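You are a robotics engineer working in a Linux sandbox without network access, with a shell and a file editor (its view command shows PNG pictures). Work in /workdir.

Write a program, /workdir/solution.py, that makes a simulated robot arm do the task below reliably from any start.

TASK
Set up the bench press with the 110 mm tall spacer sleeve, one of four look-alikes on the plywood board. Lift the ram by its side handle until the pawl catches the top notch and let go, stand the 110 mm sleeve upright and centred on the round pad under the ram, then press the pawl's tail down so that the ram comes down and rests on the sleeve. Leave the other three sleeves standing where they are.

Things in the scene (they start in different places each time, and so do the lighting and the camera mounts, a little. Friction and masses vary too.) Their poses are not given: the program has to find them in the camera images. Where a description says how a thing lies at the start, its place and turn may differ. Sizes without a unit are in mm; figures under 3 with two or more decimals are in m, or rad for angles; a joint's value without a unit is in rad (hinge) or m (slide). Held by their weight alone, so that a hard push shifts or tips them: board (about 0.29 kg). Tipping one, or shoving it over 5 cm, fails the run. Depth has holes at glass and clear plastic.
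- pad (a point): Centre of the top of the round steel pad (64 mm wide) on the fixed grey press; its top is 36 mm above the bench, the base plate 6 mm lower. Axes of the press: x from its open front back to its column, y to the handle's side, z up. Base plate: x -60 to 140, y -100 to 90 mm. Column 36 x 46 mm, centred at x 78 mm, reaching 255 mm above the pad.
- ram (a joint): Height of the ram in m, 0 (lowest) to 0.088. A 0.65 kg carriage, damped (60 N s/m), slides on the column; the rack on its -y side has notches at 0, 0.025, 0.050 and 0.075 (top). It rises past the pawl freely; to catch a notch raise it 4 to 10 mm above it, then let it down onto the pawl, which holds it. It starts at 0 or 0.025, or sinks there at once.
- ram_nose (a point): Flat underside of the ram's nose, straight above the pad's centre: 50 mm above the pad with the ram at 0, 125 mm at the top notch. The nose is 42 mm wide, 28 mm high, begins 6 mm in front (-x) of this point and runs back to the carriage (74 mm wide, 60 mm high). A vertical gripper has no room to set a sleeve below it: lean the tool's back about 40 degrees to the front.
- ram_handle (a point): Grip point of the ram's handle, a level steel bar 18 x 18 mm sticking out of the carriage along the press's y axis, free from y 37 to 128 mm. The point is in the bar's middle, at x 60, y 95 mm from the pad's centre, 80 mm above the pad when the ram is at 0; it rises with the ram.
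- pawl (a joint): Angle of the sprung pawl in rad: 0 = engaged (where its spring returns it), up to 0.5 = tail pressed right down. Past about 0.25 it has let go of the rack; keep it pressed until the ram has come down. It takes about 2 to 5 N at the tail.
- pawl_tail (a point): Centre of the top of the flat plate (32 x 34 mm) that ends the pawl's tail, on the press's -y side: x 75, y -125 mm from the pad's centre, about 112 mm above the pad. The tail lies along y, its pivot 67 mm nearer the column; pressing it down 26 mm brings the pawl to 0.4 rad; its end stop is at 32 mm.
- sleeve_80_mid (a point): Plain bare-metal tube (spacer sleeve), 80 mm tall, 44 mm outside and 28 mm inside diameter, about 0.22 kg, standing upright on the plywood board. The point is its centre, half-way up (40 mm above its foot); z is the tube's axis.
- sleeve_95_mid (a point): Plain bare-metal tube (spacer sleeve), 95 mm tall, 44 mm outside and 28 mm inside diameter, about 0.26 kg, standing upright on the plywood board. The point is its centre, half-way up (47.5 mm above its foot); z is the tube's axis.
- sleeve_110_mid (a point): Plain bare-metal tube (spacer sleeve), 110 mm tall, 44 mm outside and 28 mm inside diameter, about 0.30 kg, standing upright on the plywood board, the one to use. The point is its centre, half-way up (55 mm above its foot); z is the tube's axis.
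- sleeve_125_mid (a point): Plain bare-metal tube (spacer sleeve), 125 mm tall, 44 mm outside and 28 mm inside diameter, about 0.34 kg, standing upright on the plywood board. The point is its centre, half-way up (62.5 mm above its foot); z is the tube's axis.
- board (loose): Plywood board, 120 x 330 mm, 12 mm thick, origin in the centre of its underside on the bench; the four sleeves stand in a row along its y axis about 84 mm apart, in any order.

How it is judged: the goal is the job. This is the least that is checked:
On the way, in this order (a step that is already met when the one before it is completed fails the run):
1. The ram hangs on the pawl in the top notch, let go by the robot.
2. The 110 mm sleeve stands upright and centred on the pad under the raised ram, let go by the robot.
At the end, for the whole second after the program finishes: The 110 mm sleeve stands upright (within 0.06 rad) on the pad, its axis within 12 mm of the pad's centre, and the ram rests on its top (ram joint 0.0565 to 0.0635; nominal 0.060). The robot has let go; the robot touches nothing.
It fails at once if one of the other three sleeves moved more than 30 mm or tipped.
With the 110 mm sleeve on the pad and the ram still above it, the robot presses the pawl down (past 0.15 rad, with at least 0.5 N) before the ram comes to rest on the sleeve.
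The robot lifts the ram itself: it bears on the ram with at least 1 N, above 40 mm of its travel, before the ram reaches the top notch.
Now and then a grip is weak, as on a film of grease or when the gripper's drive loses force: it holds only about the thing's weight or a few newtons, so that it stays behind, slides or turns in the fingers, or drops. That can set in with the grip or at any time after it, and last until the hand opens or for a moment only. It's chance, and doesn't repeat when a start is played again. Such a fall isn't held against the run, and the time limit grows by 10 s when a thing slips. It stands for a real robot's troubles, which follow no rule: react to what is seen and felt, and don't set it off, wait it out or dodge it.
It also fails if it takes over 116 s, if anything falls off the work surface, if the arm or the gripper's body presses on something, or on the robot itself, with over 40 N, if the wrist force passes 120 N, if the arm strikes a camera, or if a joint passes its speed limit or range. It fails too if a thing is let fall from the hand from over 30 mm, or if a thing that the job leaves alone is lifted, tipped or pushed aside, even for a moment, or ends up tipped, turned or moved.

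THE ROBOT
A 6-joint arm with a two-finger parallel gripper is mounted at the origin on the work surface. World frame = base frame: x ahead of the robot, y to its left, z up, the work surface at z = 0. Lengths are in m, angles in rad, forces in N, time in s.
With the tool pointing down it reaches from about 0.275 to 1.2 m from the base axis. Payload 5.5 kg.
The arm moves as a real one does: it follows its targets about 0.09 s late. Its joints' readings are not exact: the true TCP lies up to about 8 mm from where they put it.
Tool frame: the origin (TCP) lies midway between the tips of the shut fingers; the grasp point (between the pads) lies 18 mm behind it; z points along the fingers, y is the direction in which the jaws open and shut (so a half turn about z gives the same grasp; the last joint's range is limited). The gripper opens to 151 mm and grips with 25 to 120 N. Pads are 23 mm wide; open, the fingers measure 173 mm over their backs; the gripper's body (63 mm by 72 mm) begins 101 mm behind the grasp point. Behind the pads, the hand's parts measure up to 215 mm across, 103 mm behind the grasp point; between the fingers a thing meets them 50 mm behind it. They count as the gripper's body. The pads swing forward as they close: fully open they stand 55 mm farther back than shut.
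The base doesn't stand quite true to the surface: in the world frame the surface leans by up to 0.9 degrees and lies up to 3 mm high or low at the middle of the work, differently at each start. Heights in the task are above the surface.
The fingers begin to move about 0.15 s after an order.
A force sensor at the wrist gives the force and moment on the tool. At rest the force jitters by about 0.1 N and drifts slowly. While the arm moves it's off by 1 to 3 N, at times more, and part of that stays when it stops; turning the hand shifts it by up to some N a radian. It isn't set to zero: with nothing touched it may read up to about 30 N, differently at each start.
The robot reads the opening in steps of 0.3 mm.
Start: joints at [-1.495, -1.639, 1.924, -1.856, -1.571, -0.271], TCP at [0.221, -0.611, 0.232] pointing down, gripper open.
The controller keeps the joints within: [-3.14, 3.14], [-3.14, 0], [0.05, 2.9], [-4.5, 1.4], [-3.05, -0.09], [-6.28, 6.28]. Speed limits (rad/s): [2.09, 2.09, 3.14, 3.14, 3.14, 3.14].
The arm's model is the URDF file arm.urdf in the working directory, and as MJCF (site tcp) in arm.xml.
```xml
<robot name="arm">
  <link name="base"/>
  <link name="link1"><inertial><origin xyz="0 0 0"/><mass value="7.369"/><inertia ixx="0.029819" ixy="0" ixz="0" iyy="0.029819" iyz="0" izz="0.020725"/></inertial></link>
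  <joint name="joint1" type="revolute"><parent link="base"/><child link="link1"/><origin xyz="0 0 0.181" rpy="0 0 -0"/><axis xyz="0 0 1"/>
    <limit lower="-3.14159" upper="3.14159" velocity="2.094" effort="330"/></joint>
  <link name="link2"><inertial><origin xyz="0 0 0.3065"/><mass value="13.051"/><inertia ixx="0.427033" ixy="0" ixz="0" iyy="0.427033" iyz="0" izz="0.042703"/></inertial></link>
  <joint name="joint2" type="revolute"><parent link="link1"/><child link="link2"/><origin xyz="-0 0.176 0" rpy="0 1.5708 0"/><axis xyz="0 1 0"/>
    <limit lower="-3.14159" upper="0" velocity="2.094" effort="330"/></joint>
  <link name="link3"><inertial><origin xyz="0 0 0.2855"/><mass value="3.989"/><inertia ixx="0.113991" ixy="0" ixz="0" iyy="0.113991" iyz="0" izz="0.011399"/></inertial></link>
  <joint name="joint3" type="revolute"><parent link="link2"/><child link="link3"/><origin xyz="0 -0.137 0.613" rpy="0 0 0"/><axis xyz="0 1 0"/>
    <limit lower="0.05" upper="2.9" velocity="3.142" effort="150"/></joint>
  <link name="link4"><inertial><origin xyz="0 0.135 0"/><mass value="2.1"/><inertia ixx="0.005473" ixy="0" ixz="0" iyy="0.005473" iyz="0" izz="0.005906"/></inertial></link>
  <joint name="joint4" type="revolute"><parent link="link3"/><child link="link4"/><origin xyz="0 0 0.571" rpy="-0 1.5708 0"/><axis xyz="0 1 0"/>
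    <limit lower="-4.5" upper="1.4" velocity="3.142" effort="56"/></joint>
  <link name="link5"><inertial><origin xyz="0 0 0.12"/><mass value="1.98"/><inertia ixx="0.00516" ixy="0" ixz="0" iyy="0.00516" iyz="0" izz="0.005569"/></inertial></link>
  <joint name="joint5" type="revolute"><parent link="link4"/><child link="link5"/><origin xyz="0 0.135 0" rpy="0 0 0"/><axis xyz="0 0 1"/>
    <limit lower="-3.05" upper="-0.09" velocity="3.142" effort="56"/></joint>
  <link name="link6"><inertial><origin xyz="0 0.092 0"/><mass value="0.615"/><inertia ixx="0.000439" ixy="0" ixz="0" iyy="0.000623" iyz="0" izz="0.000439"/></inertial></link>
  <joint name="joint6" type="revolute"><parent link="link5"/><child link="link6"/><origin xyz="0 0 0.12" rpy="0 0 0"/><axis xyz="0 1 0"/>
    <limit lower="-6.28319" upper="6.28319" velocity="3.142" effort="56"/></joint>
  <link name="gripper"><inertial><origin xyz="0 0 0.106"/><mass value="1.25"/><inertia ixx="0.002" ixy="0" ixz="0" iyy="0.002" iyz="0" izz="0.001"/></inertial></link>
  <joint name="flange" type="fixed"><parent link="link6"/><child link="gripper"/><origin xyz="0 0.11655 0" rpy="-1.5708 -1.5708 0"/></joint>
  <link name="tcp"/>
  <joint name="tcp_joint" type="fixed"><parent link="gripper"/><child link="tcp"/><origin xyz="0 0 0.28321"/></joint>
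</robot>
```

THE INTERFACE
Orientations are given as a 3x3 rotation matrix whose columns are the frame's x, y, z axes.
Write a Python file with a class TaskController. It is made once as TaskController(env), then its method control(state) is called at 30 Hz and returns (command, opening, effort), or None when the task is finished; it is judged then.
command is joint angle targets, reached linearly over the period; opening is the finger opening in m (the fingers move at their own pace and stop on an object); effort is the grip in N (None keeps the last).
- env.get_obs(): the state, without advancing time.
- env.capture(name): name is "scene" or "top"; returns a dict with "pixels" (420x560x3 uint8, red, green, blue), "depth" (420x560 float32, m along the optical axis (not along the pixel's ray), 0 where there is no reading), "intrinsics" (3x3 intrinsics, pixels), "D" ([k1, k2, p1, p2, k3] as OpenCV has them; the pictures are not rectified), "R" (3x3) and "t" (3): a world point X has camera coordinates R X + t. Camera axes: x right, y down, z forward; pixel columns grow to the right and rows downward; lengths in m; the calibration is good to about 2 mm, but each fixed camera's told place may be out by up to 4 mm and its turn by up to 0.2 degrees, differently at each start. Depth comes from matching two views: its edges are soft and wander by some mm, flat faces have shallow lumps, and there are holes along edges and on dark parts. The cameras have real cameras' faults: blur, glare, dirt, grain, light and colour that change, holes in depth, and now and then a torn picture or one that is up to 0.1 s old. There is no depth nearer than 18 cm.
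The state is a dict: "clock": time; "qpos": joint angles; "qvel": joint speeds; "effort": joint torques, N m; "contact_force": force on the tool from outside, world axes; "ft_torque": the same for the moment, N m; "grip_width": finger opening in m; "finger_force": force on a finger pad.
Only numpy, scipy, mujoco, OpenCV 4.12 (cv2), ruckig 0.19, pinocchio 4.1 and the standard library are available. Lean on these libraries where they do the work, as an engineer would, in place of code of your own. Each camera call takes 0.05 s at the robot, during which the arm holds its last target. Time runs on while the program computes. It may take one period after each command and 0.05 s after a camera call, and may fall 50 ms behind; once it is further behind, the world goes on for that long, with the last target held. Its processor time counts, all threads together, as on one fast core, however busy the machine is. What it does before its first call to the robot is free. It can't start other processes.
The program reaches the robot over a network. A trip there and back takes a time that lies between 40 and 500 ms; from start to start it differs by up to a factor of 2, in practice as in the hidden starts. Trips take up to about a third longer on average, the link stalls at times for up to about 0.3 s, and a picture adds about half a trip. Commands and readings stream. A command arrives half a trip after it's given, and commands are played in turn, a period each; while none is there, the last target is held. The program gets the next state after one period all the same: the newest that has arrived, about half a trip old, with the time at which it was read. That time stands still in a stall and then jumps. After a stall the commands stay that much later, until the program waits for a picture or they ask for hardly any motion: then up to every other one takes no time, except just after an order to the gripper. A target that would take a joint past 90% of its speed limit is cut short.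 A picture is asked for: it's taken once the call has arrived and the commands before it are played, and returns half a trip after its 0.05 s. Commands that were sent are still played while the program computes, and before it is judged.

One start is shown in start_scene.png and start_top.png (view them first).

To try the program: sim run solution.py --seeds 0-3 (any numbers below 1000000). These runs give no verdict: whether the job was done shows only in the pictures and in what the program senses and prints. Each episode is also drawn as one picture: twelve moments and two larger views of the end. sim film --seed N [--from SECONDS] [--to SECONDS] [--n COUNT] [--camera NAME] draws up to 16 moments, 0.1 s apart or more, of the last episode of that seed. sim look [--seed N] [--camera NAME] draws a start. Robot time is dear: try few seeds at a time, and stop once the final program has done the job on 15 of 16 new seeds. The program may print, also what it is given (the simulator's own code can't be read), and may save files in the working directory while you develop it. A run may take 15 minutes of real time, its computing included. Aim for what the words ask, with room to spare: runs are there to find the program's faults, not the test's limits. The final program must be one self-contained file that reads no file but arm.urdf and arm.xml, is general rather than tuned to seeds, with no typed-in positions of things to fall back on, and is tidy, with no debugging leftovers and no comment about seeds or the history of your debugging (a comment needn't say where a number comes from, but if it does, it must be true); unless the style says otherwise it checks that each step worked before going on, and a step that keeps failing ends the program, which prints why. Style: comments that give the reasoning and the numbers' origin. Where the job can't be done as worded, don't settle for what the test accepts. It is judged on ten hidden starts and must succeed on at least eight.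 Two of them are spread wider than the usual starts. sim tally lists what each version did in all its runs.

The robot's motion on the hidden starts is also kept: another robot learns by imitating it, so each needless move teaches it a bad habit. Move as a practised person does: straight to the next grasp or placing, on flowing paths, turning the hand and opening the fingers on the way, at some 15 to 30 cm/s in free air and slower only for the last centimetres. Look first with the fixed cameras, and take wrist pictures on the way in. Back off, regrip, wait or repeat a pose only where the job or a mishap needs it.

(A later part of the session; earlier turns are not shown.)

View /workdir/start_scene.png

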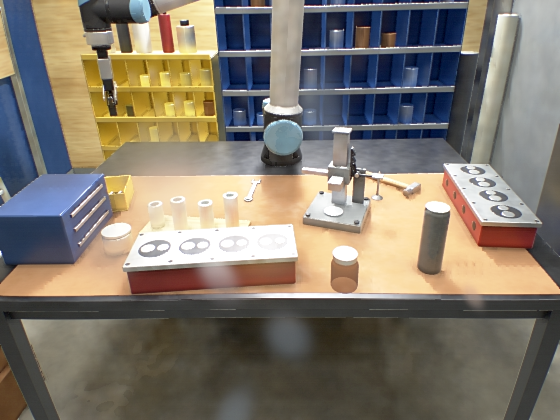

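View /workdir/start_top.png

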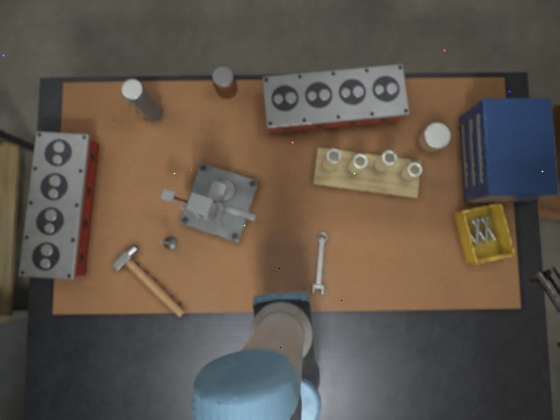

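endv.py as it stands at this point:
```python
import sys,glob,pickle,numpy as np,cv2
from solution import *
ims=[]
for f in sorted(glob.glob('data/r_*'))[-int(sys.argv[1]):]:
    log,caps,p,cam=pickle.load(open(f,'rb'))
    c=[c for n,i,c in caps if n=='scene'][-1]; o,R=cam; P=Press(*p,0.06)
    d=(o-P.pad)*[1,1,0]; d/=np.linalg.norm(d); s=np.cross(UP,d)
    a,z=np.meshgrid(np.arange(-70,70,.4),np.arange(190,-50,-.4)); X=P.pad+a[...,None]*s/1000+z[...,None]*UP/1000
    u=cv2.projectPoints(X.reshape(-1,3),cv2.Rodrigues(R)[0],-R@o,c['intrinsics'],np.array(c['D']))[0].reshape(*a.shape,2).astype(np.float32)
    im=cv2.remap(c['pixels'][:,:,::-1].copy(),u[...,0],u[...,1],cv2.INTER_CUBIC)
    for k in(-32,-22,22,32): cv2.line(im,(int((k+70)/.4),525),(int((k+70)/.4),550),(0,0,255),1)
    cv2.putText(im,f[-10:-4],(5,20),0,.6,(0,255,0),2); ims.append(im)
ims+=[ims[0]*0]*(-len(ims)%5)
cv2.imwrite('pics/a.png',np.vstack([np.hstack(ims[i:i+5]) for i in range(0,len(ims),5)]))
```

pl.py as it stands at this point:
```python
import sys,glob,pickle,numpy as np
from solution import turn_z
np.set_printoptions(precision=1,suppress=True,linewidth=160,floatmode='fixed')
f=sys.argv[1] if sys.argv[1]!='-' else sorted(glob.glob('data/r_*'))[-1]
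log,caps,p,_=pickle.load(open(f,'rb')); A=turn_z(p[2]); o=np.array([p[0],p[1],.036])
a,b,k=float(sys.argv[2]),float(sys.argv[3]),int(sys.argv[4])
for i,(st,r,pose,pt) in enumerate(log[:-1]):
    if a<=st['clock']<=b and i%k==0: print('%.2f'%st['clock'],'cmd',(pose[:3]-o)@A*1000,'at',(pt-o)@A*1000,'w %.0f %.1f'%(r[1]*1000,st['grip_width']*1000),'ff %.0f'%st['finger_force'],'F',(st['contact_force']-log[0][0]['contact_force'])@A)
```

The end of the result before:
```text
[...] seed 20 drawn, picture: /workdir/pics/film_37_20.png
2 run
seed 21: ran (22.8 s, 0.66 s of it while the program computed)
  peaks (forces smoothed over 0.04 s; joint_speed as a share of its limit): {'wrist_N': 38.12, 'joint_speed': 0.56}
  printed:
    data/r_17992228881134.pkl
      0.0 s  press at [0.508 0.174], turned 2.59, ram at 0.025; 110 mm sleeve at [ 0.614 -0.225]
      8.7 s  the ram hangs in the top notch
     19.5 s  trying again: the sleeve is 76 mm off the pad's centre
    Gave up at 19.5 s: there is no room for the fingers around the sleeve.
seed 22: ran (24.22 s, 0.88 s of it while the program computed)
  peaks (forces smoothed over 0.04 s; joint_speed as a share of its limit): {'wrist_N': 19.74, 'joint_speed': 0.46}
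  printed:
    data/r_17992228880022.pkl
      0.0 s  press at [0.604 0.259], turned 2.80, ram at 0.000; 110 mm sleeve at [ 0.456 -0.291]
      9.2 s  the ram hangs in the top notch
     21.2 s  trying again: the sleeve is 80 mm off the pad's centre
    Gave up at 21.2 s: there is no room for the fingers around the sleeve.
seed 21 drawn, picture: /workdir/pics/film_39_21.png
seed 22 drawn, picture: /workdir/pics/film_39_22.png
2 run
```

View /workdir/pics/film_37_19.png

View /workdir/pics/film_37_20.png

```bash
cd /workdir; python3 endv.py 5; python3 pl.py data/r_17992228881134.pkl 16.3 20 3
```

View /workdir/pics/a.png

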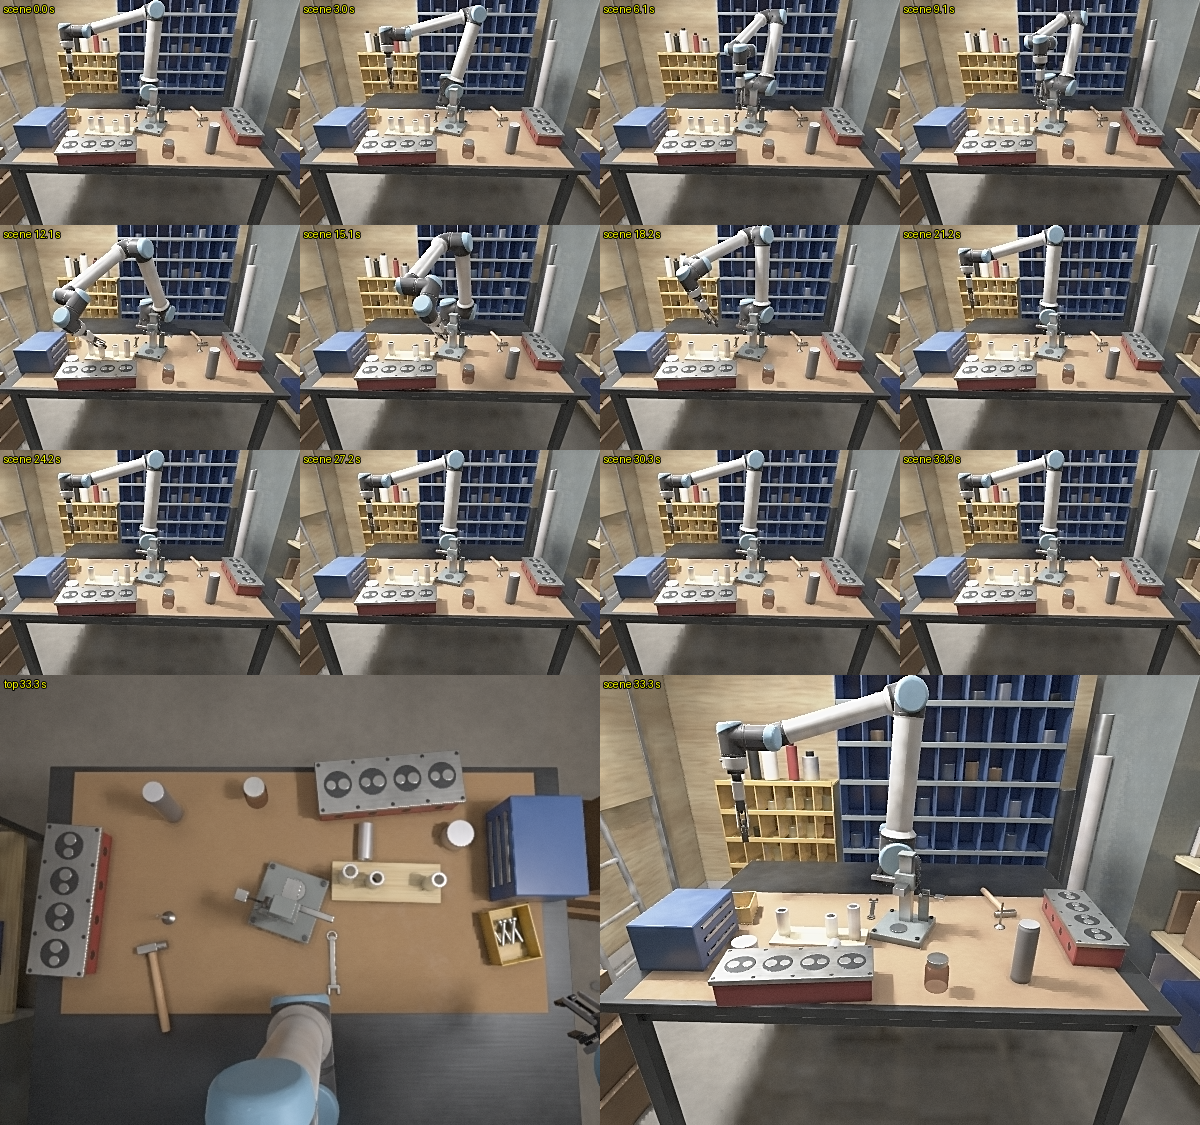

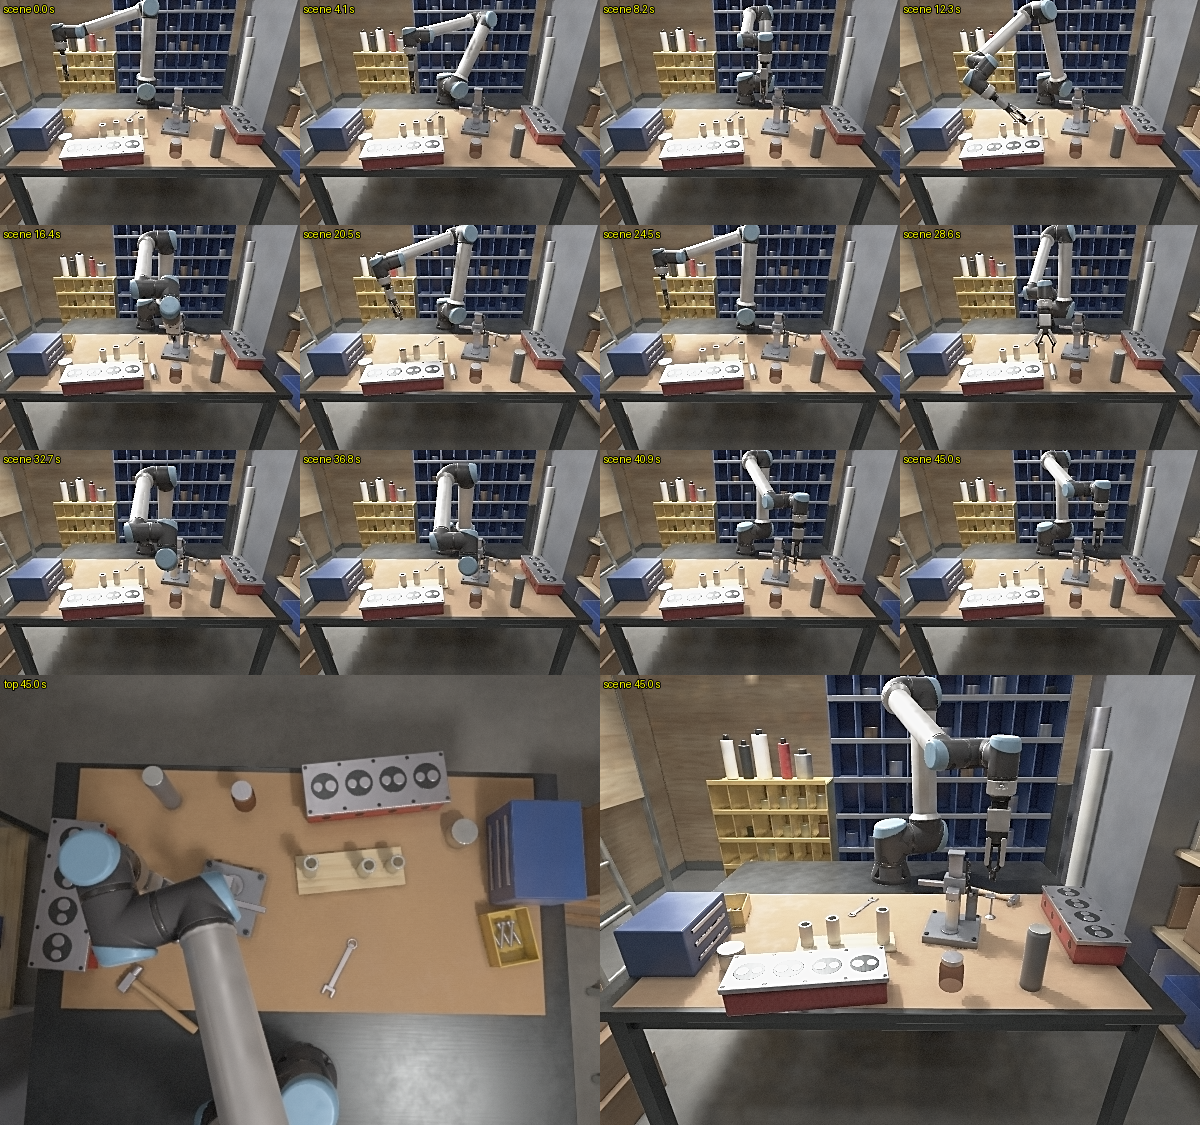

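```text
16.70 cmd [-51.3   3.5 110.9] at [-51.3   3.6 110.9] w 0 43.3 ff 26 F [ 1.1 -0.2 -2.0]
16.80 cmd [-50.4   3.6 109.7] at [-51.3   3.6 110.9] w 0 43.3 ff 26 F [ 1.3 -0.2 -2.0]
16.89 cmd [-47.7   3.9 106.1] at [-51.3   3.6 110.9] w 0 43.3 ff 26 F [ 1.1 -0.5 -2.0]
16.99 cmd [-43.4   4.2 100.3] at [-51.3   3.6 110.8] w 0 43.3 ff 26 F [ 1.3 -0.2 -1.9]
17.11 cmd [-38.5   4.6  94.2] at [-51.4   3.6 110.9] w 0 43.3 ff 26 F [ 1.3 -0.3 -2.1]
17.21 cmd [-32.7   4.9  90.0] at [-51.3   3.5 110.7] w 0 43.3 ff 26 F [ 1.1 -0.3 -1.8]
17.27 cmd [-25.6   5.0  88.2] at [-50.7   3.6 109.9] w 0 43.3 ff 26 F [ 0.9 -0.4 -1.6]
17.38 cmd [-17.7   5.1  88.0] at [-48.2   3.9 106.4] w 0 43.3 ff 26 F [ 1.1  0.5 -2.2]
17.51 cmd [-9.7  5.1 88.0] at [-43.0   4.3  99.7] w 0 49.8 ff 0 F [ 0.7 -0.5  1.3]
17.60 cmd [-2.5  5.1 87.5] at [-38.8   4.6  94.7] w 0 50.1 ff 0 F [0.8 0.4 0.4]
17.69 cmd [ 2.0  5.1 85.6] at [-33.5   4.9  90.7] w 0 50.1 ff 0 F [0.5 0.0 0.1]
17.77 cmd [ 3.5  5.1 83.1] at [-27.8   5.0  88.7] w 0 41.0 ff 0 F [0.8 0.3 0.3]
17.91 cmd [ 3.6  5.1 81.8] at [-17.5   5.1  88.0] w 0 19.7 ff 0 F [1.2 0.5 0.2]
17.98 cmd [ 3.6  5.1 81.6] at [-12.3   5.1  88.0] w 0 9.1 ff 0 F [ 0.5 -0.2  0.9]
18.11 cmd [ 3.6  5.1 81.5] at [-2.7  5.0 87.4] w 0 0.0 ff 0 F [1.5 0.1 1.0]
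18.19 cmd [ 3.6  5.1 81.5] at [ 1.2  5.0 85.9] w 0 0.0 ff 0 F [ 2.2 -0.7  0.8]
18.93 cmd [ 3.6  5.1 81.5] at [ 3.7  5.1 81.5] w 0 0.0 ff 0 F [ 0.7 -0.0  0.6]
19.04 cmd [ 3.6  5.1 81.5] at [ 3.6  5.1 81.5] w 68 0.0 ff 0 F [ 0.9 -0.1  0.7]
19.14 cmd [ 3.6  5.1 81.5] at [ 3.6  5.0 81.5] w 68 0.0 ff 0 F [ 1.0 -0.1  0.7]
19.23 cmd [ 3.6  5.1 81.5] at [ 3.6  5.0 81.5] w 68 0.0 ff 0 F [1.2 0.1 0.6]
19.33 cmd [ 3.6  5.1 81.5] at [ 3.6  5.1 81.5] w 68 0.0 ff 0 F [1.1 0.1 0.7]
19.43 cmd [ 3.6  5.1 81.5] at [ 3.5  5.1 81.6] w 68 0.0 ff 0 F [1.3 0.2 0.7]
```

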